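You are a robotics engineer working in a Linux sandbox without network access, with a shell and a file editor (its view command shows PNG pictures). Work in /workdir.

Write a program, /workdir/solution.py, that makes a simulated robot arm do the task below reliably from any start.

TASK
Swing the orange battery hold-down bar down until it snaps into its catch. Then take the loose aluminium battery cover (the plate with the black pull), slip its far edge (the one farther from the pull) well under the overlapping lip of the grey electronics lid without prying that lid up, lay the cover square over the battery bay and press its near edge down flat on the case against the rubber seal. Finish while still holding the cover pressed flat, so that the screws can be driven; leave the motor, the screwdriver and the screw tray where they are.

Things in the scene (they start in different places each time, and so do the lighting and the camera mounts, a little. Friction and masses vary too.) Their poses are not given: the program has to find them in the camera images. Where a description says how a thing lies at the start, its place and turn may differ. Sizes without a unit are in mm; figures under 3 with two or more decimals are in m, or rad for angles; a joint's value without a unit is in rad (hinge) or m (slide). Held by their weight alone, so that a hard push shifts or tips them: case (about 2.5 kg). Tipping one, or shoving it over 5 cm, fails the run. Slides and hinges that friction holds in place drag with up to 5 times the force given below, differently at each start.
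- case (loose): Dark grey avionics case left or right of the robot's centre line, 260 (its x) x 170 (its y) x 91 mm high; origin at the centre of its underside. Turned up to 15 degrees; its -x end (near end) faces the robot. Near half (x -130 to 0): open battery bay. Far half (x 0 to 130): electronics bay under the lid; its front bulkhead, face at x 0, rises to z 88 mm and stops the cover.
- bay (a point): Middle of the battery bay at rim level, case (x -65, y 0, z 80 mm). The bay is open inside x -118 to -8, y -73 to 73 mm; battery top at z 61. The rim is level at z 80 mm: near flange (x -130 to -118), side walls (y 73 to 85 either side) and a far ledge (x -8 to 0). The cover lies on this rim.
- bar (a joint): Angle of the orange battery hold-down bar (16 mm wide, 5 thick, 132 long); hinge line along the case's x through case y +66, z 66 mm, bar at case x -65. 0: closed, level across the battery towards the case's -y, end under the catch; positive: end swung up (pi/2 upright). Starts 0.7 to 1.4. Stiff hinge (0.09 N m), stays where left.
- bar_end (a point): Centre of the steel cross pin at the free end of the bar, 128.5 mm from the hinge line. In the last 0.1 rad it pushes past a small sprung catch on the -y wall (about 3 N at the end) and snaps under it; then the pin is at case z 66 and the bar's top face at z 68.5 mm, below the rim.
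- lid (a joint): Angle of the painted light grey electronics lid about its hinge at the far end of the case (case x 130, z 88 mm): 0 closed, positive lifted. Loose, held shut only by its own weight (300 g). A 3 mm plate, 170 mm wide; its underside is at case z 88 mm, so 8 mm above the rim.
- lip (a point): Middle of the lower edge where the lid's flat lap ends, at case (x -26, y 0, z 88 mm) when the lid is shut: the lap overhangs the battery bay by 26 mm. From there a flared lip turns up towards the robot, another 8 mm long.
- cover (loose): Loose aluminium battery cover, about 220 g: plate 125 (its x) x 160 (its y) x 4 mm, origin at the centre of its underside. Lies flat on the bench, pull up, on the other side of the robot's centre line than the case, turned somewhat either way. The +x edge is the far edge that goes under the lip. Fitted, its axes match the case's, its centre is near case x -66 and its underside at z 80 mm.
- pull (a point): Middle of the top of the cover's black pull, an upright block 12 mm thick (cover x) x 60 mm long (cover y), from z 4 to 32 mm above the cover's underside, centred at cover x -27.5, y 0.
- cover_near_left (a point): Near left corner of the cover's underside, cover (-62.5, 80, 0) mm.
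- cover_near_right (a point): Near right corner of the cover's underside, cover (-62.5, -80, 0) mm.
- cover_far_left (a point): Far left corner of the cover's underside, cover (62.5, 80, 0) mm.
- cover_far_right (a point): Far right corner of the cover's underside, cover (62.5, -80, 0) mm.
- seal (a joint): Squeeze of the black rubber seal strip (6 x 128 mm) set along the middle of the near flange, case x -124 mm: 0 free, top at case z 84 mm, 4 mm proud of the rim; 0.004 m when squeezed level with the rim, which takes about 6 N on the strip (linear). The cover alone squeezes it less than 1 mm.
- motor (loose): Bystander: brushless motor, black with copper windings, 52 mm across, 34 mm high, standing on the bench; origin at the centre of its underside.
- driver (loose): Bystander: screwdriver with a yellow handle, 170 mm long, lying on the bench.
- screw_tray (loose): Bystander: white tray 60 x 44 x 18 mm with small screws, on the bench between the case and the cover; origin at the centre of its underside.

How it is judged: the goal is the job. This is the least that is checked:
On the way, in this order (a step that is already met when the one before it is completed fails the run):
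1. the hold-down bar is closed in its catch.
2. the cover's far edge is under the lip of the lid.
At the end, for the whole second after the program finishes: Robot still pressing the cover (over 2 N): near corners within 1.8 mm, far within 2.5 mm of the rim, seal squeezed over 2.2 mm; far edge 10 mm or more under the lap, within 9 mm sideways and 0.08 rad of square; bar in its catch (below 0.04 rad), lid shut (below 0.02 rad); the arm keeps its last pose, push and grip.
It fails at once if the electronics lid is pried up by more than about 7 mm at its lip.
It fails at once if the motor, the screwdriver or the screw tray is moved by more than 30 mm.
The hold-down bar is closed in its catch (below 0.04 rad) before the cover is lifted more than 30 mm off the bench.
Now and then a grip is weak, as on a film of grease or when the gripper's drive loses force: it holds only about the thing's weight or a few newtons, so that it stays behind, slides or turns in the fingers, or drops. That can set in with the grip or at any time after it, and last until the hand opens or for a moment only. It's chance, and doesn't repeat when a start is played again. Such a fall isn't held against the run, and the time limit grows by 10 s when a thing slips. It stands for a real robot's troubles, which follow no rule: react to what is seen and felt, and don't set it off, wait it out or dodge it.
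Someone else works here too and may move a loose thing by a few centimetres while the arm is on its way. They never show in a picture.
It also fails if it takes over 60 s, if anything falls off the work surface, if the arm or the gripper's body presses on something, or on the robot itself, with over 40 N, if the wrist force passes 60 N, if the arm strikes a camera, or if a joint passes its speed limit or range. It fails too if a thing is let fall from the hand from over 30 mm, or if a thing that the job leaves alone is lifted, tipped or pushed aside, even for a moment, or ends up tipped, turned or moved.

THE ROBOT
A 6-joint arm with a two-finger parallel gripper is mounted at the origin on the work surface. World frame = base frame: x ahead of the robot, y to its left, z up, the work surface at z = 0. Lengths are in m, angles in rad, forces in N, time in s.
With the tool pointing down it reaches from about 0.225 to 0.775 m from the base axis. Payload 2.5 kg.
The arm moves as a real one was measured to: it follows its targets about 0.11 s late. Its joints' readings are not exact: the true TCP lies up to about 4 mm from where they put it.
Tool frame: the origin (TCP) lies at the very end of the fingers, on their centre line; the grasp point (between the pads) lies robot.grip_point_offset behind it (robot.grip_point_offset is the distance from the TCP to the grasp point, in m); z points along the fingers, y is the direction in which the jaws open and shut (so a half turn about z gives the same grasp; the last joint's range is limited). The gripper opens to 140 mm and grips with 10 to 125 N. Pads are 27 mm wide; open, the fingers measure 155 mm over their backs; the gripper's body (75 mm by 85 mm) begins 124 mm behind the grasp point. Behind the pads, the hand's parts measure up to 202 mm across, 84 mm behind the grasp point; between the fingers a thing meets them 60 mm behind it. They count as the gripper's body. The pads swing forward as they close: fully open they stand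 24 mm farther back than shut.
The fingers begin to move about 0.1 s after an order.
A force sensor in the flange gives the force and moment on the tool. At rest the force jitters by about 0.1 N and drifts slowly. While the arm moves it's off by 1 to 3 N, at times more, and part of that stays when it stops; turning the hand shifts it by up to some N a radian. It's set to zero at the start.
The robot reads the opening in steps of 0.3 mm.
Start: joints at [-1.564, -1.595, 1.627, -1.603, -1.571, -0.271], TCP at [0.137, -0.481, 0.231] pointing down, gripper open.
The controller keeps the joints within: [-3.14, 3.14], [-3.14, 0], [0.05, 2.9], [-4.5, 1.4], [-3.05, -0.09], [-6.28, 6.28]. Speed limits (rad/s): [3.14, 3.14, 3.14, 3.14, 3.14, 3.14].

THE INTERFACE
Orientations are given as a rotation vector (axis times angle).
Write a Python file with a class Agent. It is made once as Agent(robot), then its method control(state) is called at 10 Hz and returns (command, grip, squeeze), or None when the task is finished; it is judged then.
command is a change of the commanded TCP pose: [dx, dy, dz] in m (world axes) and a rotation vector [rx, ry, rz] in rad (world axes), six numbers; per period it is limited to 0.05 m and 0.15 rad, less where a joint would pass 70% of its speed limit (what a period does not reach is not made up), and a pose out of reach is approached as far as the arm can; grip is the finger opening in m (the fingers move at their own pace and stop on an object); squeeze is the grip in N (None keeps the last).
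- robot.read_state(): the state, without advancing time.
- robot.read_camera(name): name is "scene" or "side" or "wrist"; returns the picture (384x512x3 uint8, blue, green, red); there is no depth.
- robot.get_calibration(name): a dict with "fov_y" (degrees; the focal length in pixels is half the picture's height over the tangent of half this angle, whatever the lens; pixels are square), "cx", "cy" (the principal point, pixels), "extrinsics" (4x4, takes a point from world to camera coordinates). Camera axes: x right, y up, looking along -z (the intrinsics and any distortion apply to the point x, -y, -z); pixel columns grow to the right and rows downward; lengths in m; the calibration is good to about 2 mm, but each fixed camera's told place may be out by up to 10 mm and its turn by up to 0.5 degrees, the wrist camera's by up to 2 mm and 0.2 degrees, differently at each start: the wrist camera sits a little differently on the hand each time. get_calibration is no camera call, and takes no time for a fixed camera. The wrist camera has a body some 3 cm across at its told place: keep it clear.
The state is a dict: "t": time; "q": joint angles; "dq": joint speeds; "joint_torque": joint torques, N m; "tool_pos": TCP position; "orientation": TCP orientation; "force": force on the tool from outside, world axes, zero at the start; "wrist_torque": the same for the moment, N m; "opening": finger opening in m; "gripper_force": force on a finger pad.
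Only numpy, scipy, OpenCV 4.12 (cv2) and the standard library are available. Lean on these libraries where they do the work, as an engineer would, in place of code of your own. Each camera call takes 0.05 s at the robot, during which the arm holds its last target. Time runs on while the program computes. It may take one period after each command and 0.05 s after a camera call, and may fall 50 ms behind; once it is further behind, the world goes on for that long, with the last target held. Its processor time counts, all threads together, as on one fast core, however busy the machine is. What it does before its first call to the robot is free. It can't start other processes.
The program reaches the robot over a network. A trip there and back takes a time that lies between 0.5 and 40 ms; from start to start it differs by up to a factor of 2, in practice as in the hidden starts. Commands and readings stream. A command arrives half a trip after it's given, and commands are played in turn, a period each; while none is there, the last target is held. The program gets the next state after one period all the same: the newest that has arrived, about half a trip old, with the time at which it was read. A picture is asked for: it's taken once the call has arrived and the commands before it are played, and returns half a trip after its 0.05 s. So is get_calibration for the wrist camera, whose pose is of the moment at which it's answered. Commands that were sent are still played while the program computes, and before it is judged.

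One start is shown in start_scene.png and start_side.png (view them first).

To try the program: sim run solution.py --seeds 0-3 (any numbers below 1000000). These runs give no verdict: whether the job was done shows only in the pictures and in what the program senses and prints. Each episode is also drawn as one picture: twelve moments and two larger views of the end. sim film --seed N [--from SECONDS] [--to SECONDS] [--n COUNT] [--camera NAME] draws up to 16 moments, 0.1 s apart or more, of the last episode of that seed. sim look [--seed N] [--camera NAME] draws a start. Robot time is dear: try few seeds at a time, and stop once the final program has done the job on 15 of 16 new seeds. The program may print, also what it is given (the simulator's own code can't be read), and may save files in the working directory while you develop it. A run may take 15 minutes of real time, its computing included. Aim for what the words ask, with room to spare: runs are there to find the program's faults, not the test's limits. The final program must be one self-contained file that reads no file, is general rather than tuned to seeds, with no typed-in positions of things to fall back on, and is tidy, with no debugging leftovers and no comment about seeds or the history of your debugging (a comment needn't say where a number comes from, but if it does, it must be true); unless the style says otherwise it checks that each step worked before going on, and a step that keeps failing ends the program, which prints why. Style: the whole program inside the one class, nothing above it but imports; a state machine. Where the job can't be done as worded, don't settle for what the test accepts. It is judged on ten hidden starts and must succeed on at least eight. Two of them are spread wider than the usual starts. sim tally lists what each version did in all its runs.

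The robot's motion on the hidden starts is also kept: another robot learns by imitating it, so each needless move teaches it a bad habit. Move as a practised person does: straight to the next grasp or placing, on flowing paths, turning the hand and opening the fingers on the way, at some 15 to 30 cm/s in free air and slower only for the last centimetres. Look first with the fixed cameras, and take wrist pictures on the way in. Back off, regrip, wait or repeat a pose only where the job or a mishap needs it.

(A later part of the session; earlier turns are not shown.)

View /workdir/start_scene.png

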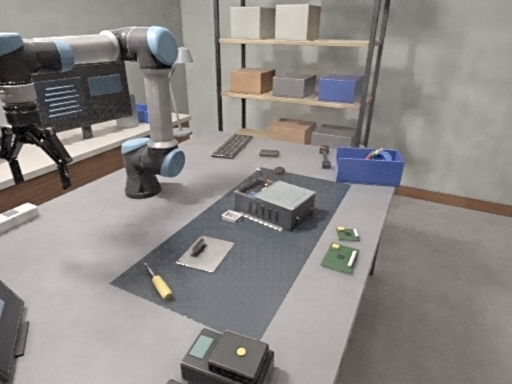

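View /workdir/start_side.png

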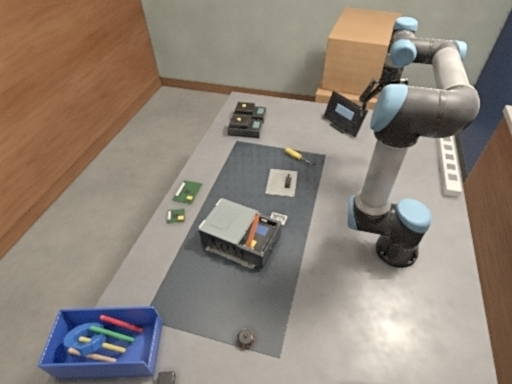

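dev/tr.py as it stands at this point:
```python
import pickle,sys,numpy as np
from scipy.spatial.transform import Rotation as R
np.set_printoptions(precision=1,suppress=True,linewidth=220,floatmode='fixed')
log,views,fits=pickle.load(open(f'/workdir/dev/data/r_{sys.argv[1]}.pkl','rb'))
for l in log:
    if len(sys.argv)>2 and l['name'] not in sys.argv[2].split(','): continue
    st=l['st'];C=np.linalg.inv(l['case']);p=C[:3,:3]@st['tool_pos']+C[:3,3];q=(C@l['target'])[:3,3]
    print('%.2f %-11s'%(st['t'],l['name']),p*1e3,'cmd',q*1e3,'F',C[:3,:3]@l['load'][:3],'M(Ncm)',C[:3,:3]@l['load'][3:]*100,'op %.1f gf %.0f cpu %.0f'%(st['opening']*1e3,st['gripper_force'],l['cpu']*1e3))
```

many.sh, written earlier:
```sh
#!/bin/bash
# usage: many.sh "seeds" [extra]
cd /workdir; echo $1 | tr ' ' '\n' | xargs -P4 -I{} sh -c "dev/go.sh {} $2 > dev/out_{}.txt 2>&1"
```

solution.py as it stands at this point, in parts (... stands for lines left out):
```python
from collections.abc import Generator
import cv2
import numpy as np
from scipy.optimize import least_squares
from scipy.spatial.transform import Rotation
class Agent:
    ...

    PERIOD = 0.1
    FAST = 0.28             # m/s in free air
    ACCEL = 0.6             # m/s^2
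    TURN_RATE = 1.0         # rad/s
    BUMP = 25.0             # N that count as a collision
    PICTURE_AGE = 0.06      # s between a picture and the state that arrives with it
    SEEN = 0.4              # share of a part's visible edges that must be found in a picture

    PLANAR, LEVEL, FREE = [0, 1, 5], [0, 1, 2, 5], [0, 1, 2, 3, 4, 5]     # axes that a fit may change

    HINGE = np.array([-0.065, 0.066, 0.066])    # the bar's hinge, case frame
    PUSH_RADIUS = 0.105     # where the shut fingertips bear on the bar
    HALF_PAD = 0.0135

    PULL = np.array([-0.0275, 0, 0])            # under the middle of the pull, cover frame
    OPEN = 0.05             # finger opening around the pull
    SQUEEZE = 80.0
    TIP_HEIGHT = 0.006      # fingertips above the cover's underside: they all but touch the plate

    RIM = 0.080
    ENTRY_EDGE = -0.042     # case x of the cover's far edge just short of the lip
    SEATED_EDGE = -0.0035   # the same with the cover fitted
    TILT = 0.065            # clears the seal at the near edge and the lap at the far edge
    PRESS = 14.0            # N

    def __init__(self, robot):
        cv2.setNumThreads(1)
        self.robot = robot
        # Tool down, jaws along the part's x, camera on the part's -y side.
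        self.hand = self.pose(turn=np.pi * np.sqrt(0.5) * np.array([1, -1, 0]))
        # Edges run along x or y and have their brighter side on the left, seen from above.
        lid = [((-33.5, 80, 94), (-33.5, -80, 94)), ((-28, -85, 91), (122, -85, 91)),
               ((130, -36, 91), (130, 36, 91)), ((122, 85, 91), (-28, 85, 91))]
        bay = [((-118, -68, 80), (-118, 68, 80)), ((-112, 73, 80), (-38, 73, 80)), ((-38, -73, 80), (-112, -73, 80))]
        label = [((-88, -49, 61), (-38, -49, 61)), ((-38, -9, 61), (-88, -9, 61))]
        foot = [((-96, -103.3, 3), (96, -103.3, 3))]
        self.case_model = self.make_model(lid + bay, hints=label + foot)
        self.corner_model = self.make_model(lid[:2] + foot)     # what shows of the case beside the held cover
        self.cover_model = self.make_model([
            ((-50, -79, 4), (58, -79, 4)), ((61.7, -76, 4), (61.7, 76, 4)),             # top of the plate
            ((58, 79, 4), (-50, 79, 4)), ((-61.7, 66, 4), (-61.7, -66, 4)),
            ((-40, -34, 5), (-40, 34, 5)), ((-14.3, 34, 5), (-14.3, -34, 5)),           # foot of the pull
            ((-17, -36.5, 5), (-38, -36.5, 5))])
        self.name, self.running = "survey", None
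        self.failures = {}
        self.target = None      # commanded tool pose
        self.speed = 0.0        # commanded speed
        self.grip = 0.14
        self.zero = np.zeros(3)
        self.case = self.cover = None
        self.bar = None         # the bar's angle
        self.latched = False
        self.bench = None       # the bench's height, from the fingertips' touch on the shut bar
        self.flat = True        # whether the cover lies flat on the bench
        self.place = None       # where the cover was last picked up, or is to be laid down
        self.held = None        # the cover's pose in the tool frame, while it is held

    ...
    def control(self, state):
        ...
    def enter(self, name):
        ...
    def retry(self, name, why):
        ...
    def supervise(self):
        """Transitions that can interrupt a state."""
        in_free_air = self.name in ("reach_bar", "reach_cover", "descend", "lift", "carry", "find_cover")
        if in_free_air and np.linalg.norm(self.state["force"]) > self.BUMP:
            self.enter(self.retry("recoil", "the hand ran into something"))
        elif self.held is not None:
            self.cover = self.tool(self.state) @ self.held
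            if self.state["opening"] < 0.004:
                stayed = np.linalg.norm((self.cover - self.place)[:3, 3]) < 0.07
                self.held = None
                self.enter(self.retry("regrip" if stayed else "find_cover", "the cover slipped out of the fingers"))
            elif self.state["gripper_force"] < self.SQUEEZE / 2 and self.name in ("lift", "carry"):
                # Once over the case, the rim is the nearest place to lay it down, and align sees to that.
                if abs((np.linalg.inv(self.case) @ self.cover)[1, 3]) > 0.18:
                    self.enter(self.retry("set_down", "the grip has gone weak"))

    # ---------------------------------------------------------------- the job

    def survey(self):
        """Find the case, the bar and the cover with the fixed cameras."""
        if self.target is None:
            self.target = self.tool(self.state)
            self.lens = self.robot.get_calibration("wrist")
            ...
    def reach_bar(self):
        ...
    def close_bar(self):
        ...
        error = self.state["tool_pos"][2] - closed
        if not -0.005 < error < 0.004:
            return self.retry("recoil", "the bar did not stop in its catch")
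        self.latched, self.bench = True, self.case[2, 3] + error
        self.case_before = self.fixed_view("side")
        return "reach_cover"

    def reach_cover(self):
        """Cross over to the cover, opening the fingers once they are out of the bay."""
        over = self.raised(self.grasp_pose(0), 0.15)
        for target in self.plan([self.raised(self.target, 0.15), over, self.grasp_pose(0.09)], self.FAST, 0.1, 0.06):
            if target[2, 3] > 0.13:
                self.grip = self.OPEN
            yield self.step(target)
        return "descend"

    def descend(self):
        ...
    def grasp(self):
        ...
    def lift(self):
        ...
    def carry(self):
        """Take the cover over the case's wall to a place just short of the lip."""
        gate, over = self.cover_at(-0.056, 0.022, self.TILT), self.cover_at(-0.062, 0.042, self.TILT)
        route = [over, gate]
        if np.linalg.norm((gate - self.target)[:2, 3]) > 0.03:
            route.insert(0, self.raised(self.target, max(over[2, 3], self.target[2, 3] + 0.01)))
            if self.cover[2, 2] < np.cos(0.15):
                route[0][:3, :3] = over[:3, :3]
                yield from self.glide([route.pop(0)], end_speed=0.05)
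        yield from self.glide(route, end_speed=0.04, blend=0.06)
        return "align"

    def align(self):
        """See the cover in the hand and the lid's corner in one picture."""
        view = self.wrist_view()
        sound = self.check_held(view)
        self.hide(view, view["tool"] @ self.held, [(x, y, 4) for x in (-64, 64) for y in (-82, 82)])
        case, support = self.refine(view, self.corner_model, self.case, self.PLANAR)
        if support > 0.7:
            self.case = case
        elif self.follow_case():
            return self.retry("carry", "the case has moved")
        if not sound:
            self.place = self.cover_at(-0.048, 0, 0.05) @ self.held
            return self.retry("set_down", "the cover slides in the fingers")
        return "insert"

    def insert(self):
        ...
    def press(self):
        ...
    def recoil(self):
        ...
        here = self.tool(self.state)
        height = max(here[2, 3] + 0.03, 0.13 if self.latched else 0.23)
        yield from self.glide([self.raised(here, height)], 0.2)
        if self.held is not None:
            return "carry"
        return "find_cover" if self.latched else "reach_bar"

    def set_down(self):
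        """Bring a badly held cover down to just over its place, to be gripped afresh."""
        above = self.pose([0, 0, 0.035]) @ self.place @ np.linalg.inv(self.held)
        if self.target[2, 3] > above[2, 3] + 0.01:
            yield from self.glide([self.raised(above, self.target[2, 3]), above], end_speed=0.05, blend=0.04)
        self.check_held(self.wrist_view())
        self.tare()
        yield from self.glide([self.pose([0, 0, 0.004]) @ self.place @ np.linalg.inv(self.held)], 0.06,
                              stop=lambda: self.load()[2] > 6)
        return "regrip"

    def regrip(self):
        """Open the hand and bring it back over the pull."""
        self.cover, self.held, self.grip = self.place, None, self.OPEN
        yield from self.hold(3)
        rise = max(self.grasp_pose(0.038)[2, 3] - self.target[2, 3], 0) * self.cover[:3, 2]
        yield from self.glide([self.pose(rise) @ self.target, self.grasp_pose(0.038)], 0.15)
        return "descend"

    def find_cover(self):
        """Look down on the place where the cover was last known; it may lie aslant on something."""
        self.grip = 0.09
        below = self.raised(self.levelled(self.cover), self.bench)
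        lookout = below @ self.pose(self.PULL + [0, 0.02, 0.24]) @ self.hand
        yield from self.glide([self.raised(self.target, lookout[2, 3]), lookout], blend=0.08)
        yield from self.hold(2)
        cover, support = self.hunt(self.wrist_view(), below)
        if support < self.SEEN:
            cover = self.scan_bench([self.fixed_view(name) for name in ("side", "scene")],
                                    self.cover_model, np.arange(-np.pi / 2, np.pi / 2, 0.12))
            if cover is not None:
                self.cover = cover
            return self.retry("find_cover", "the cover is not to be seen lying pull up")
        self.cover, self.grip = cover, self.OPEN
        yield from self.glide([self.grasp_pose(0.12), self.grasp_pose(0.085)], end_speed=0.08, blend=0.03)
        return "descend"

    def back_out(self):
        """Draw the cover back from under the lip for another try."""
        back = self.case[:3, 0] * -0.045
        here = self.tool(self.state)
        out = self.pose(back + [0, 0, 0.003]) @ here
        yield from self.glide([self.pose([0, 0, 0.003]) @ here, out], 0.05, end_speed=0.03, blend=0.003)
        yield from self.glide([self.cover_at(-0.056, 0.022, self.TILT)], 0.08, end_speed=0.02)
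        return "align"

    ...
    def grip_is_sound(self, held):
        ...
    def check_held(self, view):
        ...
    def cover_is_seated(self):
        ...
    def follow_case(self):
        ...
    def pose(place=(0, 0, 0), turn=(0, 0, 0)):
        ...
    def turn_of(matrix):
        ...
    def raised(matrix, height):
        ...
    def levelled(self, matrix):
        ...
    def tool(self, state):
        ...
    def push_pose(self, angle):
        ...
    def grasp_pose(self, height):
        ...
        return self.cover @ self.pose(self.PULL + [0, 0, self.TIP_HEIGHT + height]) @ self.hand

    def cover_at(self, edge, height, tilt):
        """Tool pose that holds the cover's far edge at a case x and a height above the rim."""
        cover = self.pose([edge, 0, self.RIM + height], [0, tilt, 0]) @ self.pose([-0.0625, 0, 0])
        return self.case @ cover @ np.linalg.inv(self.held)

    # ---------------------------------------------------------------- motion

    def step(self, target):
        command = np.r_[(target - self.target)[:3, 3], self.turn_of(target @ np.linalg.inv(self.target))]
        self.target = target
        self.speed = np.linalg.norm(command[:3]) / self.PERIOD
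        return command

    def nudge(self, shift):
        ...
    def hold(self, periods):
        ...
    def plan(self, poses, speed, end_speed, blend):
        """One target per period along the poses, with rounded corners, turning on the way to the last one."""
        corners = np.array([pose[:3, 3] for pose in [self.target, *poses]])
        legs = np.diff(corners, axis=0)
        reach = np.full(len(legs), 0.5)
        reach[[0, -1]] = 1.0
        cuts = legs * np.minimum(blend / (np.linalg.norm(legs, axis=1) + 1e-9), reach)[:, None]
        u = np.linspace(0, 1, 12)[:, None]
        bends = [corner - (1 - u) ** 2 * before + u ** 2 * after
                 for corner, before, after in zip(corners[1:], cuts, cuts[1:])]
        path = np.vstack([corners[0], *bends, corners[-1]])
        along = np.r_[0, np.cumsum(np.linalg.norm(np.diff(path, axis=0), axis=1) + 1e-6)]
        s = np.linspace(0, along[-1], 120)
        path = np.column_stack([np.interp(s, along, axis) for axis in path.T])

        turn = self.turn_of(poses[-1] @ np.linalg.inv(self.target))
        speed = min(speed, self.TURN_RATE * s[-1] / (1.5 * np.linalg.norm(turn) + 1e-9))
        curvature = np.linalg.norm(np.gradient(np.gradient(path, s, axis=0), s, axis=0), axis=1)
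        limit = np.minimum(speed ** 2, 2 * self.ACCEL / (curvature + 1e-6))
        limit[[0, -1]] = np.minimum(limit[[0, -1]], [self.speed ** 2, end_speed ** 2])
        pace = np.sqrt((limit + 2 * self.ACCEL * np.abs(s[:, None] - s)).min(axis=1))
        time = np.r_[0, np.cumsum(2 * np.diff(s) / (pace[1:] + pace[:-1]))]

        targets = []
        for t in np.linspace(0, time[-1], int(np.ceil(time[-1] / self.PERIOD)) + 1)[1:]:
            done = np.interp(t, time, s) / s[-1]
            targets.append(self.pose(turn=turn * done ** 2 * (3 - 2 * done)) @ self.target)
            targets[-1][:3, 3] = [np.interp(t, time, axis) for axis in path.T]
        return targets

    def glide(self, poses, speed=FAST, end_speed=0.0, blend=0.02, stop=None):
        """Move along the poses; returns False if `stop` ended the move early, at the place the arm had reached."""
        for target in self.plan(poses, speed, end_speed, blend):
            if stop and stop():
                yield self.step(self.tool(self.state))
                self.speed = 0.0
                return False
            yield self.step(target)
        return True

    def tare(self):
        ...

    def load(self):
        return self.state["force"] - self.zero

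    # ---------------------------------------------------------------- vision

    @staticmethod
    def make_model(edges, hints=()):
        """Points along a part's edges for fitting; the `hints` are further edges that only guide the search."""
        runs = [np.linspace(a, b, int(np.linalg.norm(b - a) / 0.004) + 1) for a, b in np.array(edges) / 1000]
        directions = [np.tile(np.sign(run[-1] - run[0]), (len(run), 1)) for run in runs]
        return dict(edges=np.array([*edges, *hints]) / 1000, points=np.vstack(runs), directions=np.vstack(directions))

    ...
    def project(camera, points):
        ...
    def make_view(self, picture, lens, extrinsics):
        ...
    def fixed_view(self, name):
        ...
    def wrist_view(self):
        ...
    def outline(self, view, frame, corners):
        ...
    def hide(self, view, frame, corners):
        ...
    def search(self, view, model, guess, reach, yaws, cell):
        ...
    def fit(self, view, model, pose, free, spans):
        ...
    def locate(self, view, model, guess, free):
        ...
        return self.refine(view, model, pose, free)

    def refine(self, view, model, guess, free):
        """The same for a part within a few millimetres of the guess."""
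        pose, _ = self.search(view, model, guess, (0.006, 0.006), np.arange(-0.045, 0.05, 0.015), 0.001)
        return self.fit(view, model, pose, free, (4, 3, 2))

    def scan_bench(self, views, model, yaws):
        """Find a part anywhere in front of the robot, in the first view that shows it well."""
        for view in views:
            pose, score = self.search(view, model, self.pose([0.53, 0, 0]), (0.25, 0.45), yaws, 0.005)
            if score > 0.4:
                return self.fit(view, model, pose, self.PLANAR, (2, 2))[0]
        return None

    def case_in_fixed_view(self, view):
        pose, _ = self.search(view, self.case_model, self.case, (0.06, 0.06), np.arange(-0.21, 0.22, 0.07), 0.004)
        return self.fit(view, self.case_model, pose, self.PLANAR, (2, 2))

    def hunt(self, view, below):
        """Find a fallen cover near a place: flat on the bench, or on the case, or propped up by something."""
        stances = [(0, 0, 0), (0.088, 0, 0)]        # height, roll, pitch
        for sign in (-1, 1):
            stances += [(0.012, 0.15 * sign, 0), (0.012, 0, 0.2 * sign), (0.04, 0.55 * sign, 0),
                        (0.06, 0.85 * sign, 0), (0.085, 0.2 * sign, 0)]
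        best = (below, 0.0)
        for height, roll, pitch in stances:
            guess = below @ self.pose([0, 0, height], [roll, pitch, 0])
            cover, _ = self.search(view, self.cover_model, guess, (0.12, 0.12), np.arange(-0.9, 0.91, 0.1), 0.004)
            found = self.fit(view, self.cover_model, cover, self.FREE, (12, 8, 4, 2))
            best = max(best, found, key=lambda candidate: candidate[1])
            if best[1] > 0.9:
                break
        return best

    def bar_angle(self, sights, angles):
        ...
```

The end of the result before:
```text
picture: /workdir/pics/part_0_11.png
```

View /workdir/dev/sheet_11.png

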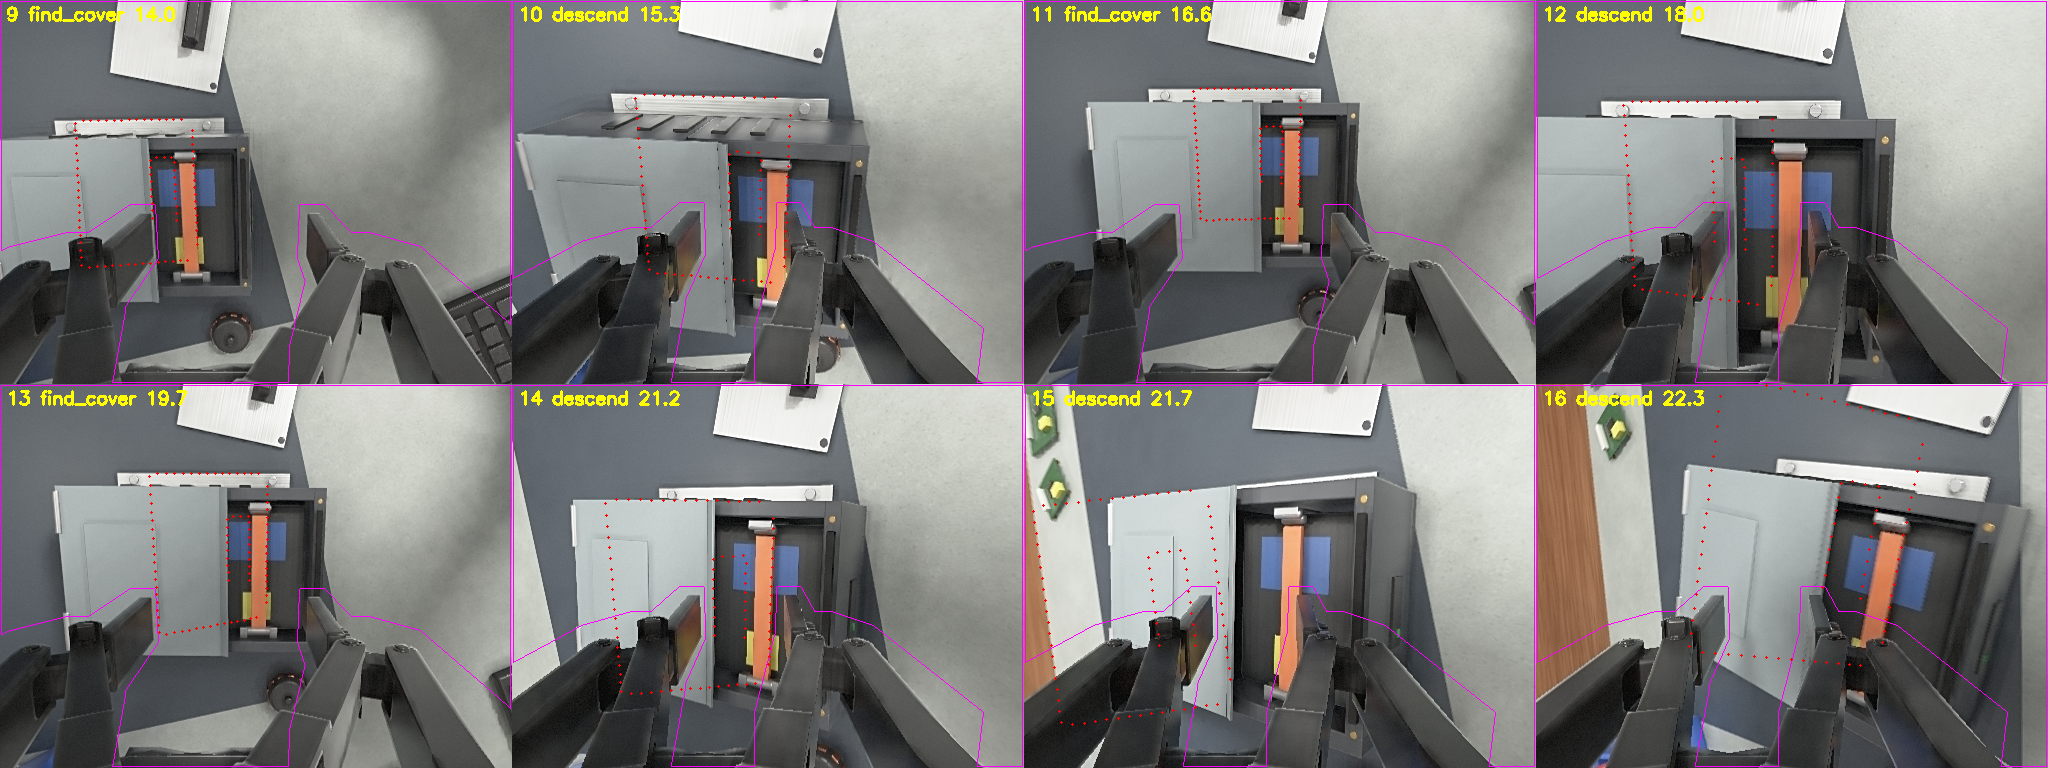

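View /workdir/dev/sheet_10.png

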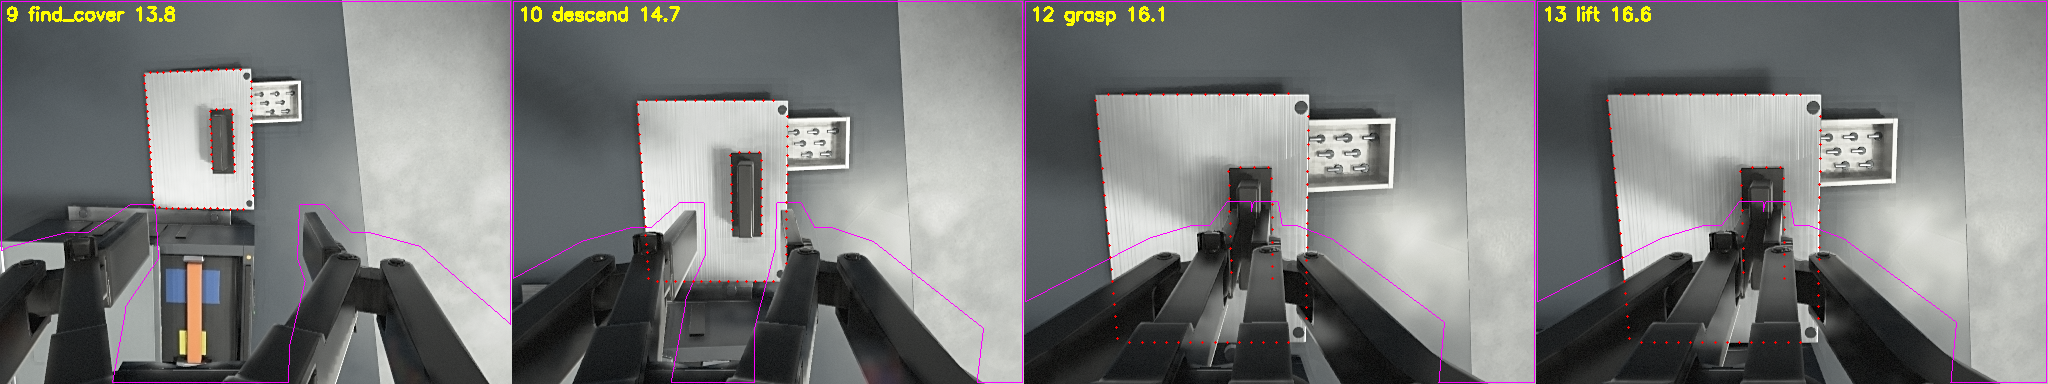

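```bash
cd /workdir; python3 - <<'E'
s=open('solution.py').read()
def rep(a,b):
    global s
    assert s.count(a)==1,(a,s.count(a)); s=s.replace(a,b)
def between(a,b,new):
    global s
    i=s.index(a);j=s.index(b,i);s=s[:i]+new+s[j:]
rep("    SEEN = 0.4              # share of a part's visible edges that must be found in a picture\n",
"    CASE_SEEN = 0.4         # share of a part's visible edges that must be found in a picture\n    COVER_SEEN = 0.6\n")
i=s.index("    def reach_cover")
s=s[:i].replace("self.SEEN","self.CASE_SEEN")+s[i:].replace("self.SEEN","self.COVER_SEEN")
between("    def find_cover(self):","    def back_out",'''    def find_cover(self):
        """Look down on the place where the cover was last known; it may lie aslant on something."""
        self.grip = 0.11
        below = self.raised(self.levelled(self.cover), self.bench)
        lookout = below @ self.pose([0, 0.06, 0.31]) @ self.hand
        yield from self.glide([self.raised(self.target, max(0.2, self.target[2, 3])), lookout], blend=0.06)
        yield from self.hold(2)
        cover, support = self.hunt(self.wrist_view(), below)
        if support < 0.75:
            cover = self.scan_bench([self.fixed_view(name) for name in ("side", "scene")],
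                                    self.cover_model, np.arange(-1.56, 1.57, 0.12))
            if cover is not None:
                self.cover = cover
            return self.retry("find_cover", "the cover is not to be seen lying pull up")
        self.cover, self.grip = cover, self.OPEN
        yield from self.glide([self.grasp_pose(0.14), self.grasp_pose(0.095)], end_speed=0.08, blend=0.04)
        return "descend"

''')
rep('''                stayed = np.linalg.norm((self.cover - self.place)[:3, 3]) < 0.07
                self.held = None
                self.enter(self.retry("regrip" if stayed else "find_cover", "the cover slipped out of the fingers"))
''','''                way = (self.cover - self.place)[:3, 3]
                distance = np.linalg.norm(way)
                # The fingers shut a moment after the fall, so it lies a little way back.
                self.cover, self.held = self.pose(-way * min(0.07 / (distance + 1e-9), 1)) @ self.cover, None
                self.enter(self.retry("regrip" if distance < 0.07 else "find_cover", "the cover slipped out of the fingers"))
''')
between("    def scan_bench","    def case_in_fixed_view",'''    def scan_bench(self, views, model, yaws):
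        """Find a part anywhere in front of the robot, in the view that shows it best."""
        found, best = None, 0.35
        for view in views:
            pose, score = self.search(view, model, self.pose([0.53, 0, 0]), (0.25, 0.45), yaws, 0.005)
            if score > best:
                found, best = self.fit(view, model, pose, self.PLANAR, (2, 2))[0], score
            if best > model["good"]:
                break
        return found

''')
rep("self.make_model(lid + bay, hints=label + foot)","self.make_model(lid + bay, hints=label + foot, good=0.5)")
rep("def make_model(edges, hints=()):","def make_model(edges, hints=(), good=0.8):")
rep('''"""Points along a part's edges for fitting; the `hints` are further edges that only guide the search."""''','''"""Points along a part's edges for fitting.

        The `hints` are further edges that only guide the search; a search score above `good` leaves no doubt.
        """''')
rep("points=np.vstack(runs), directions=np.vstack(directions))","good=good,\n                    points=np.vstack(runs), directions=np.vstack(directions))")
rep("(0.12, 0.12), np.arange(-0.9, 0.91, 0.1), 0.004)","(0.15, 0.18), np.arange(-1.44, 1.45, 0.12), 0.005)")
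rep("self.FREE, (12, 8, 4, 2))","self.FREE, (8, 6, 4, 2))")
open('solution.py','w').write(s)
E
dev/many.sh "11 12 13" dev/drop.py; for s in 11 12 13; do grep -v "v[0-8] fit" dev/out_$s.txt | cut -c1-190; done
```

```text
seed 11: ran (23.91 s, 0.16 s of it while the program computed)
  peaks (forces smoothed over 0.04 s; joint_speed as a share of its limit): {'wrist_N': 17.85, 'joint_speed': 0.39}
  printed:
       bar 1.14
    0.00 -> reach_bar
       bar 1.20
    4.60 -> close_bar
    6.29 -> reach_cover
    8.79 -> descend
    9.39 -> grasp
    10.38 -> lift
    10.88 -> carry
       DROP at 12.5667
    Trying again: the cover slipped out of the fingers.
    13.07 -> find_cover
       15.77 v10 fit cover [368.5  88.7  -2.2] [ 0.013  0.002 -0.439] sup 1.00 
    15.77 -> descend
       16.37 v11 fit cover [369.2  88.5  -2.5] [ 0.013 -0.008 -0.443] sup 1.00 
    16.37 -> grasp
       17.46 v12 fit cover [368.2  89.   -3.7] [ 0.     0.    -0.443] sup 1.00 
    17.46 -> lift
       17.95 v13 fit cover [367.4  89.   15.9] [ 0.002  0.002 -0.442] sup 1.00 ('held', array([-0. , -0.1,  0.2]), array([0.003, 0.   , 0.001]))
    17.95 -> carry
       19.44 v14 fit cover [351.8 315.5 110.1] [ 0.025  0.063 -0.236] sup 0.84 ('held', array([-0.1,  0.2,  0.9]), array([ 0.017, -0.   ,  0.005]))
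       19.44 v14 fit case [467.8 292.2  -3.7] [ 0.    0.   -0.24] sup 0.93 
    19.44 -> insert
    20.74 -> press
       22.44 v15 fit cover [403.3 307.8  77.5] [ 0.    -0.001 -0.235] sup 0.93 ('held', array([-0.3, -0.2,  1.9]), array([-0.   ,  0.   ,  0.005]))
    Done: the bar is latched and the cover is held flat under the lip.
    22.44 -> None
seed 11 drawn, picture: /workdir/pics/film_35_11.png
1 run
seed 12: stopped at 15.50 s: the force at the wrist passed 60 N (15.5 s, 0.12 s of it while the program computed)
  peaks (forces smoothed over 0.04 s; joint_speed as a share of its limit): {'wrist_N': 64.2, 'joint_speed': 0.31}
  printed:
       bar 0.74
    0.00 -> reach_bar
       bar 0.81
    2.91 -> close_bar
    4.90 -> reach_cover
    7.90 -> descend
    8.40 -> grasp
    9.49 -> lift
    9.98 -> carry
    Trying again: the grip has gone weak.
    10.28 -> set_down
    Trying again: the cover slipped out of the fingers.
    10.47 -> regrip
       11.18 v9 fit cover [511.6 295.   -0. ] [ 0.008  0.008 -0.11 ] sup 1.00 
    11.18 -> grasp
       12.28 v10 fit cover [511.3 295.3  -1.6] [ 0.     0.    -0.108] sup 0.97 
    12.28 -> lift
       12.78 v11 fit cover [510.7 295.1  17.9] [-0.004  0.002 -0.11 ] sup 1.00 ('held', array([ 0. , -0. ,  0.2]), array([-0.003, -0.   , -0.002]))
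    12.78 -> carry
       DROP at 14.9667
    Trying again: the hand ran into something.
    15.47 -> recoil
seed 12 drawn, picture: /workdir/pics/film_33_12.png
1 run
mv: cannot stat 'dev/data/tmp_12.pkl': No such file or directory
seed 13: ran (23.04 s, 0.12 s of it while the program computed)
  peaks (forces smoothed over 0.04 s; joint_speed as a share of its limit): {'wrist_N': 23.41, 'joint_speed': 0.3}; upsets: ['cover was moved 32 mm at 6.3 s']
  printed:
       bar 0.70
    0.00 -> reach_bar
       bar 0.78
    3.02 -> close_bar
    4.81 -> reach_cover
    7.21 -> descend
    7.81 -> grasp
    8.90 -> lift
    9.39 -> carry
       DROP at 11.1833
       11.48 v9 fit cover [ 404.2 -245.8  110.7] [ 0.004  0.065 -0.125] sup 0.00 ('held', array([0., 0., 0.]), array([ 0., -0., -0.]))
       11.48 v9 fit cover [ 402.1 -241.1   70.4] [-0.102 -0.04  -0.154] sup 0.51 ('held', array([ -0.1,   4.4, -40.4]), array([-0.098, -0.111, -0.032]))
       11.48 v9 fit case [ 520.6 -263.9   -2.3] [ 0.     0.    -0.121] sup 1.00 
    Trying again: the cover slides in the fingers.
       11.48 v10 fit cover [ 403.3 -249.3  105.8] [ 0.004  0.065 -0.124] sup 0.00 ('held', array([0., 0., 0.]), array([ 0., -0.,  0.]))
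       11.48 v10 fit cover [ 411.2 -242.    71.1] [-0.003  0.374 -0.133] sup 0.29 ('held', array([  9.2,   8.2, -34.2]), array([-0.026,  0.308, -0.011]))
    11.48 -> set_down
    Trying again: the cover slipped out of the fingers.
    11.78 -> regrip
       12.47 v11 fit cover [ 419.9 -268.7   75.8] [-0.208  0.125 -0.12 ] sup 0.22 
    Trying again: the wrist camera does not find the cover.
    12.47 -> find_cover
       15.36 v13 fit cover [ 309.2 -244.5    1.1] [ 0.02  -0.002 -0.103] sup 1.00 
    15.36 -> descend
       15.95 v14 fit cover [ 309.  -244.8    0. ] [ 0.021  0.001 -0.102] sup 1.00 
    15.95 -> grasp
       17.05 v15 fit cover [ 307.4 -245.1   -2.1] [ 0.   0.  -0.1] sup 1.00 
    17.05 -> lift
       17.55 v16 fit cover [ 307.1 -244.7   17.3] [-0.002  0.001 -0.102] sup 1.00 ('held', array([ 0. , -0.2,  0. ]), array([-0.004, -0.   , -0.001]))
    17.55 -> carry
       18.74 v17 fit cover [ 397.6 -249.3  111. ] [ 0.007  0.064 -0.122] sup 1.00 ('held', array([ 0.1, -0.2,  0.5]), array([ 0.003, -0.   , -0.001]))
       18.74 v17 fit case [ 519.3 -264.8   -2.1] [ 0.     0.    -0.122] sup 1.00 
    18.74 -> insert
    20.03 -> press
       21.63 v18 fit cover [ 453.7 -257.    78.1] [-0.001 -0.001 -0.123] sup 1.00 ('held', array([-0.1, -0.2,  0.8]), array([ 0.   ,  0.   , -0.002]))
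    Done: the bar is latched and the cover is held flat under the lip.
    21.63 -> None
seed 13 drawn, picture: /workdir/pics/film_34_13.png
1 run
```

```bash
cd /workdir; sim film --seed 12 --from 14.8 --to 15.5 --n 8 --camera wrist; sim film --seed 13 --from 11.1 --to 12.5 --n 12 --camera wrist; python3 dev/tr.py 13 carry,align,set_down,regrip | sed -n 14,34p | cut -c1-160
```

```text
picture: /workdir/pics/part_1_12.png
picture: /workdir/pics/part_2_13.png
10.78 carry       [-70.3 162.6 133.2] cmd [-100.1  101.8  133.4] F [-0.0 -1.5 -4.3] M(Ncm) [ 1.0 -3.2 -1.9] op 8.5 gf 78 cpu 0
10.88 carry       [-82.5 137.5 133.2] cmd [-112.3   76.7  133.4] F [-0.5 -0.9 -2.6] M(Ncm) [ 1.5 -5.8 -3.0] op 8.5 gf 78 cpu 0
10.98 carry       [-94.7 112.4 133.2] cmd [-124.5   51.5  133.3] F [-0.5 -1.7 -3.3] M(Ncm) [ 2.2 -6.2 -3.3] op 8.5 gf 78 cpu 1
11.08 carry       [-106.9   87.3  133.2] cmd [-135.0   29.0  131.8] F [-1.4  0.5 -2.0] M(Ncm) [-0.5 -7.1 -2.1] op 8.5 gf 78 cpu 0
11.18 carry       [-119.0   62.2  133.1] cmd [-142.0   12.0  127.5] F [-0.8 -2.1 -4.3] M(Ncm) [-8.0 24.4 -3.9] op 8.1 gf 85 cpu 0
11.28 carry       [-130.1   38.9  132.1] cmd [-144.3    2.4  119.9] F [ 0.5 -0.9 -1.4] M(Ncm) [-15.6   1.8  -2.9] op 8.1 gf 84 cpu 1
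11.38 carry       [-138.3   19.8  129.0] cmd [-143.4    0.4  113.4] F [ 0.4 -2.9  0.4] M(Ncm) [-15.7  -1.8  -2.8] op 18.6 gf 0 cpu 0
11.48 set_down    [-142.3    6.5  123.0] cmd [-140.9   -0.1  107.8] F [0.0 0.0 0.0] M(Ncm) [-15.6  -3.1  -1.9] op 20.0 gf 0 cpu 70
11.78 regrip      [-142.9   -0.3  113.2] cmd [-140.9   -0.1  107.8] F [0.6 0.8 0.8] M(Ncm) [ 0.3 -7.9 -2.7] op 0.0 gf 0 cpu 0
11.88 regrip      [-141.6   -0.2  110.1] cmd [-140.9   -0.1  107.8] F [ 1.4  0.8 -0.4] M(Ncm) [  2.3 -12.9  -3.2] op 0.0 gf 0 cpu 1
11.97 regrip      [-141.1   -0.1  108.1] cmd [-140.9   -0.1  107.8] F [ 1.3  0.6 -0.6] M(Ncm) [  0.8 -12.8  -4.5] op 11.9 gf 0 cpu 0
12.07 regrip      [-140.9   -0.1  107.9] cmd [-140.7   -0.1  110.7] F [ 1.2  0.6 -0.4] M(Ncm) [  0.4 -11.4  -4.5] op 37.0 gf 0 cpu 0
12.18 regrip      [-140.9   -0.1  107.9] cmd [-139.9   -0.1  119.2] F [ 1.4  0.9 -0.5] M(Ncm) [  1.0 -10.9  -3.6] op 49.8 gf 0 cpu 0
12.28 regrip      [-140.8   -0.1  109.8] cmd [-137.8   -0.1  126.8] F [ 1.1  0.9 -1.2] M(Ncm) [ -1.0 -10.5  -4.1] op 49.8 gf 0 cpu 0
12.38 regrip      [-140.2   -0.0  115.8] cmd [-135.7    0.0  128.4] F [ 0.2  0.7 -0.5] M(Ncm) [-0.3 -8.6 -2.7] op 49.8 gf 0 cpu 0
17.55 carry       [-240.1   -6.9   20.9] cmd [-239.8   -7.1   56.2] F [ 0.8 -0.4 -2.3] M(Ncm) [ 1.5  8.5 -2.9] op 8.8 gf 78 cpu 18
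17.74 carry       [-239.8   -7.2   39.4] cmd [-239.7   -7.1   77.3] F [ 1.7 -1.0 -3.8] M(Ncm) [-0.7  8.2 -3.7] op 8.8 gf 78 cpu 0
17.84 carry       [-240.1   -6.8   50.0] cmd [-237.3   -6.9   97.6] F [-1.8 -0.7 -3.1] M(Ncm) [ 1.8 11.5  1.0] op 8.8 gf 78 cpu 0
17.94 carry       [-239.8   -7.1   68.3] cmd [-231.3   -6.5  113.8] F [-0.7 -0.6 -2.2] M(Ncm) [ 1.4 13.7 -2.6] op 8.8 gf 78 cpu 0
18.04 carry       [-238.0   -7.1   88.5] cmd [-221.8   -5.7  124.9] F [ 0.5 -0.2 -0.2] M(Ncm) [ 0.4 16.8 -1.3] op 8.8 gf 78 cpu 0
18.14 carry       [-233.4   -6.8  106.2] cmd [-209.1   -4.7  131.3] F [ 0.6 -1.0 -0.9] M(Ncm) [-0.6 14.1 -2.3] op 8.8 gf 78 cpu 0
```

View /workdir/pics/part_1_12.png

View /workdir/pics/part_2_13.png

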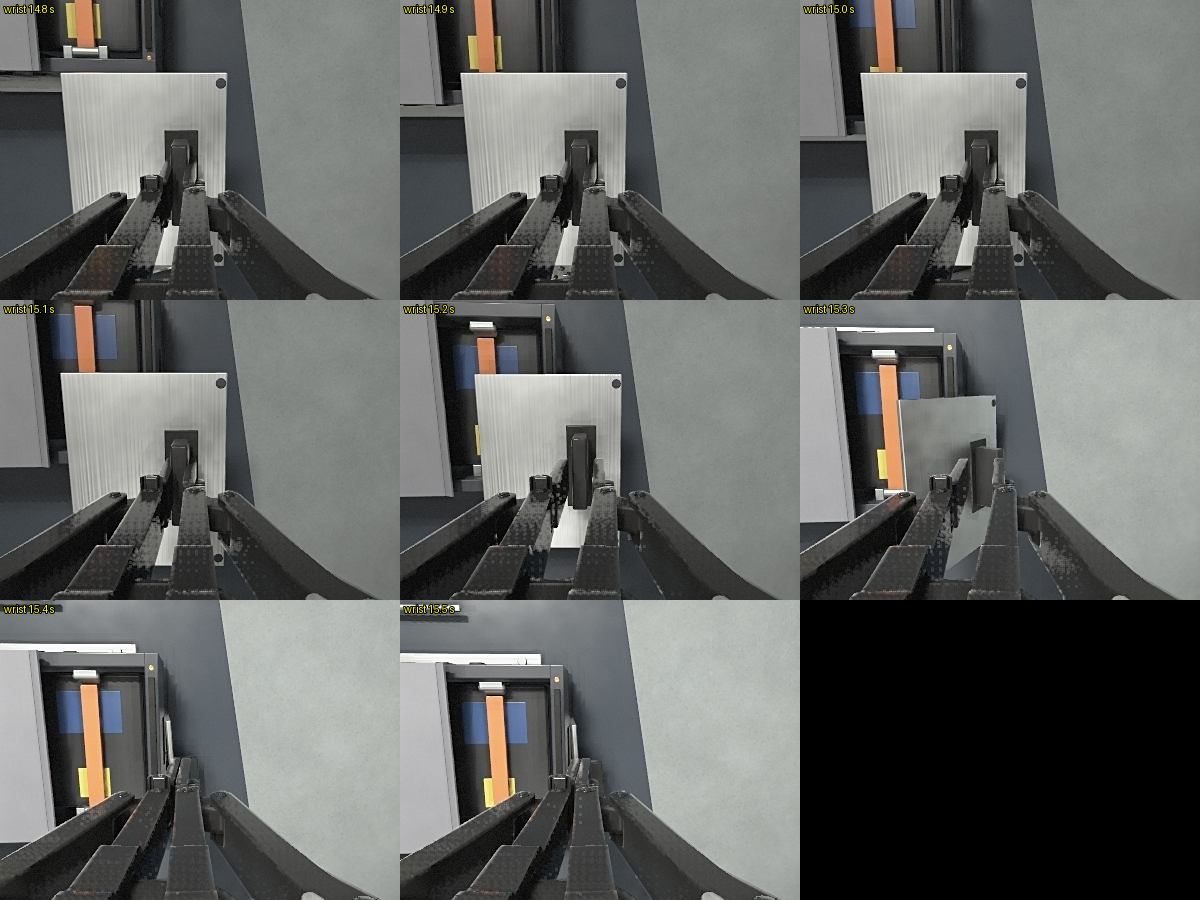

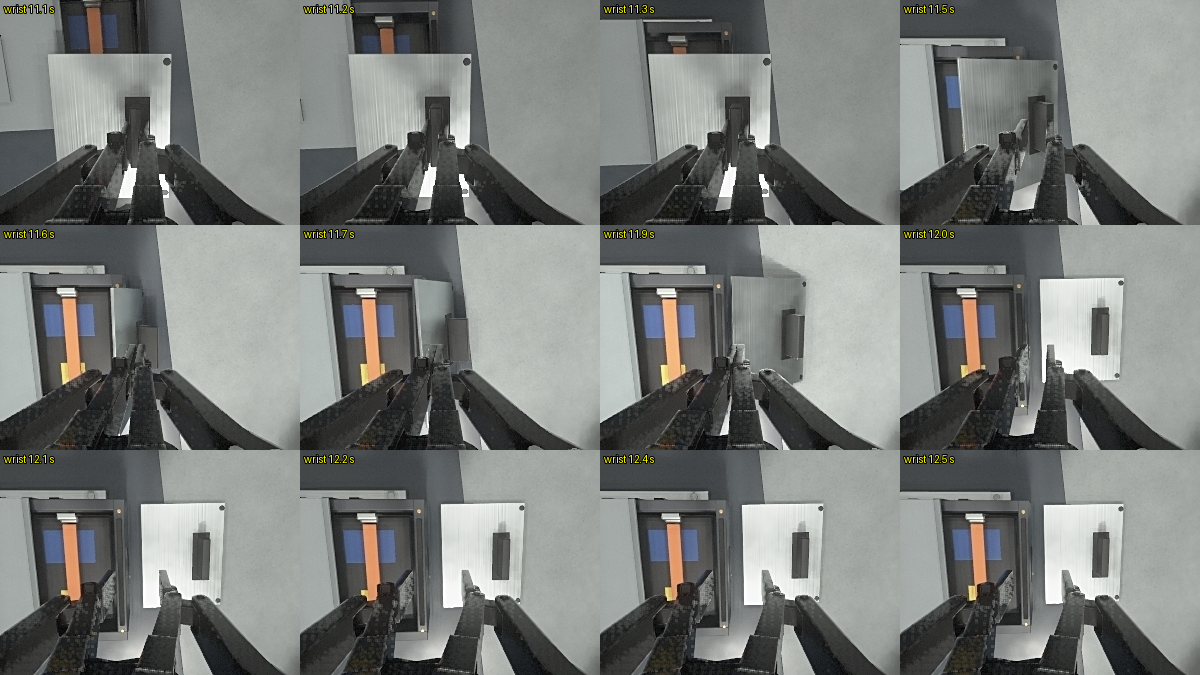

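```bash
cd /workdir; python3 - <<'E'
s=open('solution.py').read()
def rep(a,b):
    global s
    assert s.count(a)==1,(a,s.count(a)); s=s.replace(a,b)
def between(a,b,new):
    global s
    i=s.index(a);j=s.index(b,i);s=s[:i]+new+s[j:]
between('''            elif self.state["gripper_force"] < self.SQUEEZE / 2''',"    # ---------------------------------------------------------------- the job",'''            elif self.state["gripper_force"] < self.SQUEEZE / 2 and self.name in ("lift", "carry", "insert"):
                # Once it slides on the rim the cover has nowhere to fall, and the fingers push it by their shape.
                if self.name != "insert" or self.cover[2, 3] > self.case[2, 3] + self.RIM + 0.008:
                    self.enter(self.retry("set_down", "the grip has gone weak"))

''')
rep("    ENTRY_EDGE = -0.042     # case x of the cover's far edge just short of the lip","    ENTRY_EDGE = -0.044     # case x of the cover's far edge just short of the lip")
rep("gate, over = self.cover_at(-0.056, 0.022, self.TILT), self.cover_at(-0.062, 0.042, self.TILT)","gate, over = self.gate(), self.cover_at(self.ENTRY_EDGE, 0.042, self.TILT)")
rep("self.glide([self.cover_at(-0.056, 0.022, self.TILT)], 0.08","self.glide([self.gate()], 0.08")
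rep('''            self.place = self.cover_at(-0.048, 0, 0.05) @ self.held
''','')
rep('''    # ---------------------------------------------------------------- motion
''','''    def gate(self):
        """Tool pose with the cover just higher than the lip and just short of it."""
        return self.cover_at(self.ENTRY_EDGE - 0.002, 0.02, self.TILT)

    # ---------------------------------------------------------------- motion
''')
between("    def set_down(self):","    def regrip",'''    def set_down(self):
        """Bring a badly held cover down to be gripped afresh: on the rim if over the case, else where it came from."""
        if self.name_of_nearest_place() == "rim":
            pass
''')
between("        if self.name_of_nearest_place()","    def regrip",'''        on_rim = self.cover_at(self.ENTRY_EDGE, 0, 0.05) @ self.held
        if np.linalg.norm((on_rim - self.cover)[:2, 3]) < min(0.17, np.linalg.norm((self.place - self.cover)[:2, 3])):
            self.place = on_rim
        above = self.pose([0, 0, 0.038]) @ self.place @ np.linalg.inv(self.held)
        if np.linalg.norm((above - self.target)[:2, 3]) > 0.03 or self.target[2, 3] > above[2, 3] + 0.02:
            height = max(self.target[2, 3], above[2, 3])
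            yield from self.glide([self.raised(above, height), above], end_speed=0.04, blend=0.04)
        self.check_held(self.wrist_view())
        self.tare()
        yield from self.glide([self.pose([0, 0, 0.004]) @ self.place @ np.linalg.inv(self.held)], 0.05,
                              stop=lambda: self.load()[2] > 5)
        return "regrip"

''')
rep("        self.speed = 0.0        # commanded speed","        self.velocity = np.zeros(3)")
rep("        self.speed = np.linalg.norm(command[:3]) / self.PERIOD","        self.velocity = command[:3] / self.PERIOD")
rep("                self.speed = 0.0\n","                self.velocity = np.zeros(3)\n")
rep('''        limit[[0, -1]] = np.minimum(limit[[0, -1]], [self.speed ** 2, end_speed ** 2])
''','''        start_speed = max(self.velocity @ (path[1] - path[0]) / s[1], 0)
        limit[[0, -1]] = np.minimum(limit[[0, -1]], [start_speed ** 2, end_speed ** 2])
''')
open('solution.py','w').write(s)
E
cat > dev/drop.py <<'E'
DIST={'14':.10,'15':.06,'16':.13,'17':.0}.get(TAG,.09)
_ctl=Agent.control
def _c(s,st):
    out=_ctl(s,st)
    n=getattr(s,'_n',0)
    if n==0 and s.name=='carry' and abs((np.linalg.inv(s.case)@s.cover)[1,3])<DIST+.04: n=1; print('   DROP at',st['t'])
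    if 1<=n<=2 and out is not None: out=(out[0],.016,out[2]); n+=1
    s._n=n
    return out
Agent.control=_c
E
dev/many.sh "14 15 16 17" dev/drop.py; for s in 14 15 16 17; do grep -v "v[0-8] fit\|  bar" dev/out_$s.txt | sed -n '1,2p;10,$p'| cut -c1-190; done
```

```text
seed 14: ran (21.62 s, 0.7 s of it while the program computed)
  peaks (forces smoothed over 0.04 s; joint_speed as a share of its limit): {'wrist_N': 18.24, 'joint_speed': 0.33}
    9.72 -> carry
       DROP at 11.3
    Trying again: the grip has gone weak.
    11.50 -> set_down
    Trying again: the cover slipped out of the fingers.
    11.70 -> regrip
       12.40 v9 fit cover [ 481.9 -179.8  100.6] [ 0.031 -0.09   0.197] sup 0.31 
    Trying again: the wrist camera does not find the cover.
    12.40 -> find_cover
       15.32 v11 fit cover [ 465.  -100.1   90.2] [-0.005 -0.12   0.196] sup 0.92 
    15.32 -> descend
       15.89 v12 fit cover [ 465.2 -100.    88.3] [-0.007 -0.118  0.199] sup 0.98 
    15.89 -> grasp
       16.88 v13 fit cover [ 464.5 -100.4   86.1] [-0.017 -0.122  0.196] sup 0.98 
    16.88 -> lift
       17.36 v14 fit cover [ 461.8 -100.2  105.6] [-0.014 -0.118  0.198] sup 0.98 ('held', array([-0.1,  0. ,  0.1]), array([ 0.003, -0.   ,  0.002]))
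    17.36 -> carry
       18.14 v15 fit cover [ 452.5 -170.9  109.2] [0.    0.057 0.194] sup 1.00 ('held', array([0. , 0.1, 0.3]), array([0.007, 0.   , 0.002]))
       18.14 v15 fit case [ 558.5 -152.3   -3.1] [0.    0.    0.188] sup 0.89 
    18.14 -> insert
    19.32 -> press
       20.23 v16 fit cover [ 493.9 -164.7   77.8] [-0.001 -0.001  0.189] sup 1.00 ('held', array([-0.1, -0. , -0.2]), array([-0.   , -0.   ,  0.001]))
    Done: the bar is latched and the cover is held flat under the lip.
    20.23 -> None
seed 14 drawn, picture: /workdir/pics/film_39_14.png
1 run
seed 15: ran (21.12 s, 0.12 s of it while the program computed)
  peaks (forces smoothed over 0.04 s; joint_speed as a share of its limit): {'wrist_N': 21.07, 'joint_speed': 0.35}
    10.88 -> carry
       DROP at 12.575
    Trying again: the grip has gone weak.
       12.78 v9 fit cover [465.9 234.4 104.1] [ 0.03   0.061 -0.222] sup 0.94 ('held', array([  0.4,   0.8, -16.8]), array([0.022, 0.   , 0.006]))
    12.78 -> set_down
    Trying again: the cover slipped out of the fingers.
    13.18 -> regrip
       13.88 v10 fit cover [464.  240.2  85.5] [-0.001 -0.124 -0.237] sup 1.00 
    13.88 -> descend
       14.37 v11 fit cover [463.8 239.8  85.6] [-0.003 -0.125 -0.239] sup 1.00 
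    14.37 -> grasp
       15.47 v12 fit cover [465.1 239.6  84.7] [-0.012 -0.131 -0.24 ] sup 1.00 
    15.47 -> lift
       15.96 v13 fit cover [462.3 240.2 104.3] [-0.01  -0.123 -0.238] sup 0.94 ('held', array([-0. ,  0.2,  0.4]), array([ 0.002, -0.   ,  0.001]))
    15.96 -> carry
       16.55 v14 fit cover [457.2 262.7 109.1] [ 0.008  0.038 -0.231] sup 0.90 ('held', array([0.1, 0.1, 0.5]), array([ 0.003, -0.   ,  0.002]))
       16.55 v14 fit case [561.2 239.9  -2.2] [ 0.     0.    -0.233] sup 0.18 
       16.55 v15 fit case [561.6 244.6  -2.2] [ 0.     0.    -0.241] sup 0.43 
    Trying again: the case has moved.
       17.23 v16 fit cover [465.2 263.3 107.4] [ 0.008  0.065 -0.235] sup 0.90 ('held', array([0.2, 0.1, 0.1]), array([ 0., -0.,  0.]))
       17.23 v16 fit case [567.5 238.7  -2.2] [ 0.     0.    -0.231] sup 0.17 
       16.55 v15 fit case [561.6 244.7  -2.2] [ 0.     0.    -0.241] sup 0.42 
       17.23 v17 fit case [551.2 246.2  -2.2] [ 0.     0.    -0.222] sup 0.26 
    17.23 -> insert
    18.52 -> press
       19.72 v18 fit cover [505.8 253.6  78.2] [ 0.     0.001 -0.237] sup 0.85 ('held', array([-0. ,  0. ,  0.4]), array([ 0.,  0., -0.]))
    Done: the bar is latched and the cover is held flat under the lip.
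    19.72 -> None
seed 15 drawn, picture: /workdir/pics/film_36_15.png
1 run
seed 16: ran (22.11 s, 0.12 s of it while the program computed)
  peaks (forces smoothed over 0.04 s; joint_speed as a share of its limit): {'wrist_N': 18.71, 'joint_speed': 0.27}; upsets: ['cover was moved 20 mm at 6.5 s']
    9.28 -> carry
       DROP at 10.6583
    Trying again: the grip has gone weak.
    10.86 -> set_down
    Trying again: the cover slipped out of the fingers.
    11.06 -> regrip
       11.76 v9 fit cover [ 555.1 -175.3   59.9] [-0.01   0.028 -0.075] sup 0.47 
    Trying again: the wrist camera does not find the cover.
    11.76 -> find_cover
       14.62 v11 fit cover [5.027e+02 4.640e+01 2.000e-01] [ 0.019  0.005 -0.014] sup 1.00 
    14.62 -> descend
       15.21 v12 fit cover [5.029e+02 4.650e+01 4.000e-01] [ 0.012  0.013 -0.016] sup 0.98 
    15.21 -> grasp
       16.18 v13 fit cover [502.5  46.4  -2.3] [ 0.     0.    -0.016] sup 1.00 
    16.18 -> lift
       16.67 v14 fit cover [502.   46.4  17.6] [ 0.007  0.001 -0.014] sup 1.00 ('held', array([-0.1, -0. ,  0.5]), array([0.007, 0.   , 0.002]))
    16.67 -> carry
       18.14 v15 fit cover [ 506.5 -152.2  108.9] [ 0.01   0.065 -0.07 ] sup 1.00 ('held', array([-0. ,  0.1,  0.6]), array([0.007, 0.   , 0.003]))
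       18.14 v15 fit case [ 613.8 -162.2   -2.3] [ 0.     0.    -0.077] sup 0.91 
    18.14 -> insert
    19.32 -> press
       20.73 v16 fit cover [ 548.  -156.9   78.1] [-0.    -0.001 -0.074] sup 1.00 ('held', array([-0.1,  0.2,  0.5]), array([-0.   ,  0.   ,  0.003]))
    Done: the bar is latched and the cover is held flat under the lip.
    20.73 -> None
seed 16 drawn, picture: /workdir/pics/film_37_16.png
1 run
seed 17: ran (18.59 s, 0.17 s of it while the program computed)
  peaks (forces smoothed over 0.04 s; joint_speed as a share of its limit): {'wrist_N': 18.56, 'joint_speed': 0.31}
    9.78 -> carry
       DROP at 11.35
    Trying again: the grip has gone weak.
       11.55 v9 fit cover [498.7 217.1  81.9] [-0.009  0.065 -0.067] sup 0.98 ('held', array([  1.7,   2.3, -27.1]), array([-0.011, -0.   , -0.007]))
    11.55 -> set_down
    11.93 -> regrip
       12.53 v10 fit cover [498.2 215.8  81.2] [ 0.006  0.038 -0.057] sup 1.00 
    12.53 -> grasp
       13.52 v11 fit cover [498.  215.6  79.9] [-0.007  0.021 -0.06 ] sup 1.00 
    13.52 -> lift
       14.00 v12 fit cover [498.1 215.9 100.2] [-0.002  0.039 -0.058] sup 1.00 ('held', array([-0. ,  0.1,  1.3]), array([ 0.004, -0.   ,  0.001]))
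    14.00 -> carry
       14.47 v13 fit cover [498.1 218.7 109.5] [ 0.002  0.057 -0.061] sup 1.00 ('held', array([0. , 0. , 1.3]), array([ 0.003, -0.   ,  0.001]))
       14.47 v13 fit case [605.9 212.4  -2. ] [ 0.     0.    -0.066] sup 1.00 
    14.47 -> insert
    15.65 -> press
       17.15 v14 fit cover [539.8 216.9  78.3] [ 0.    -0.001 -0.064] sup 1.00 ('held', array([-0.5, -0.1,  0.5]), array([-0.   , -0.   ,  0.002]))
    Done: the bar is latched and the cover is held flat under the lip.
    17.15 -> None
seed 17 drawn, picture: /workdir/pics/film_38_17.png
1 run
```

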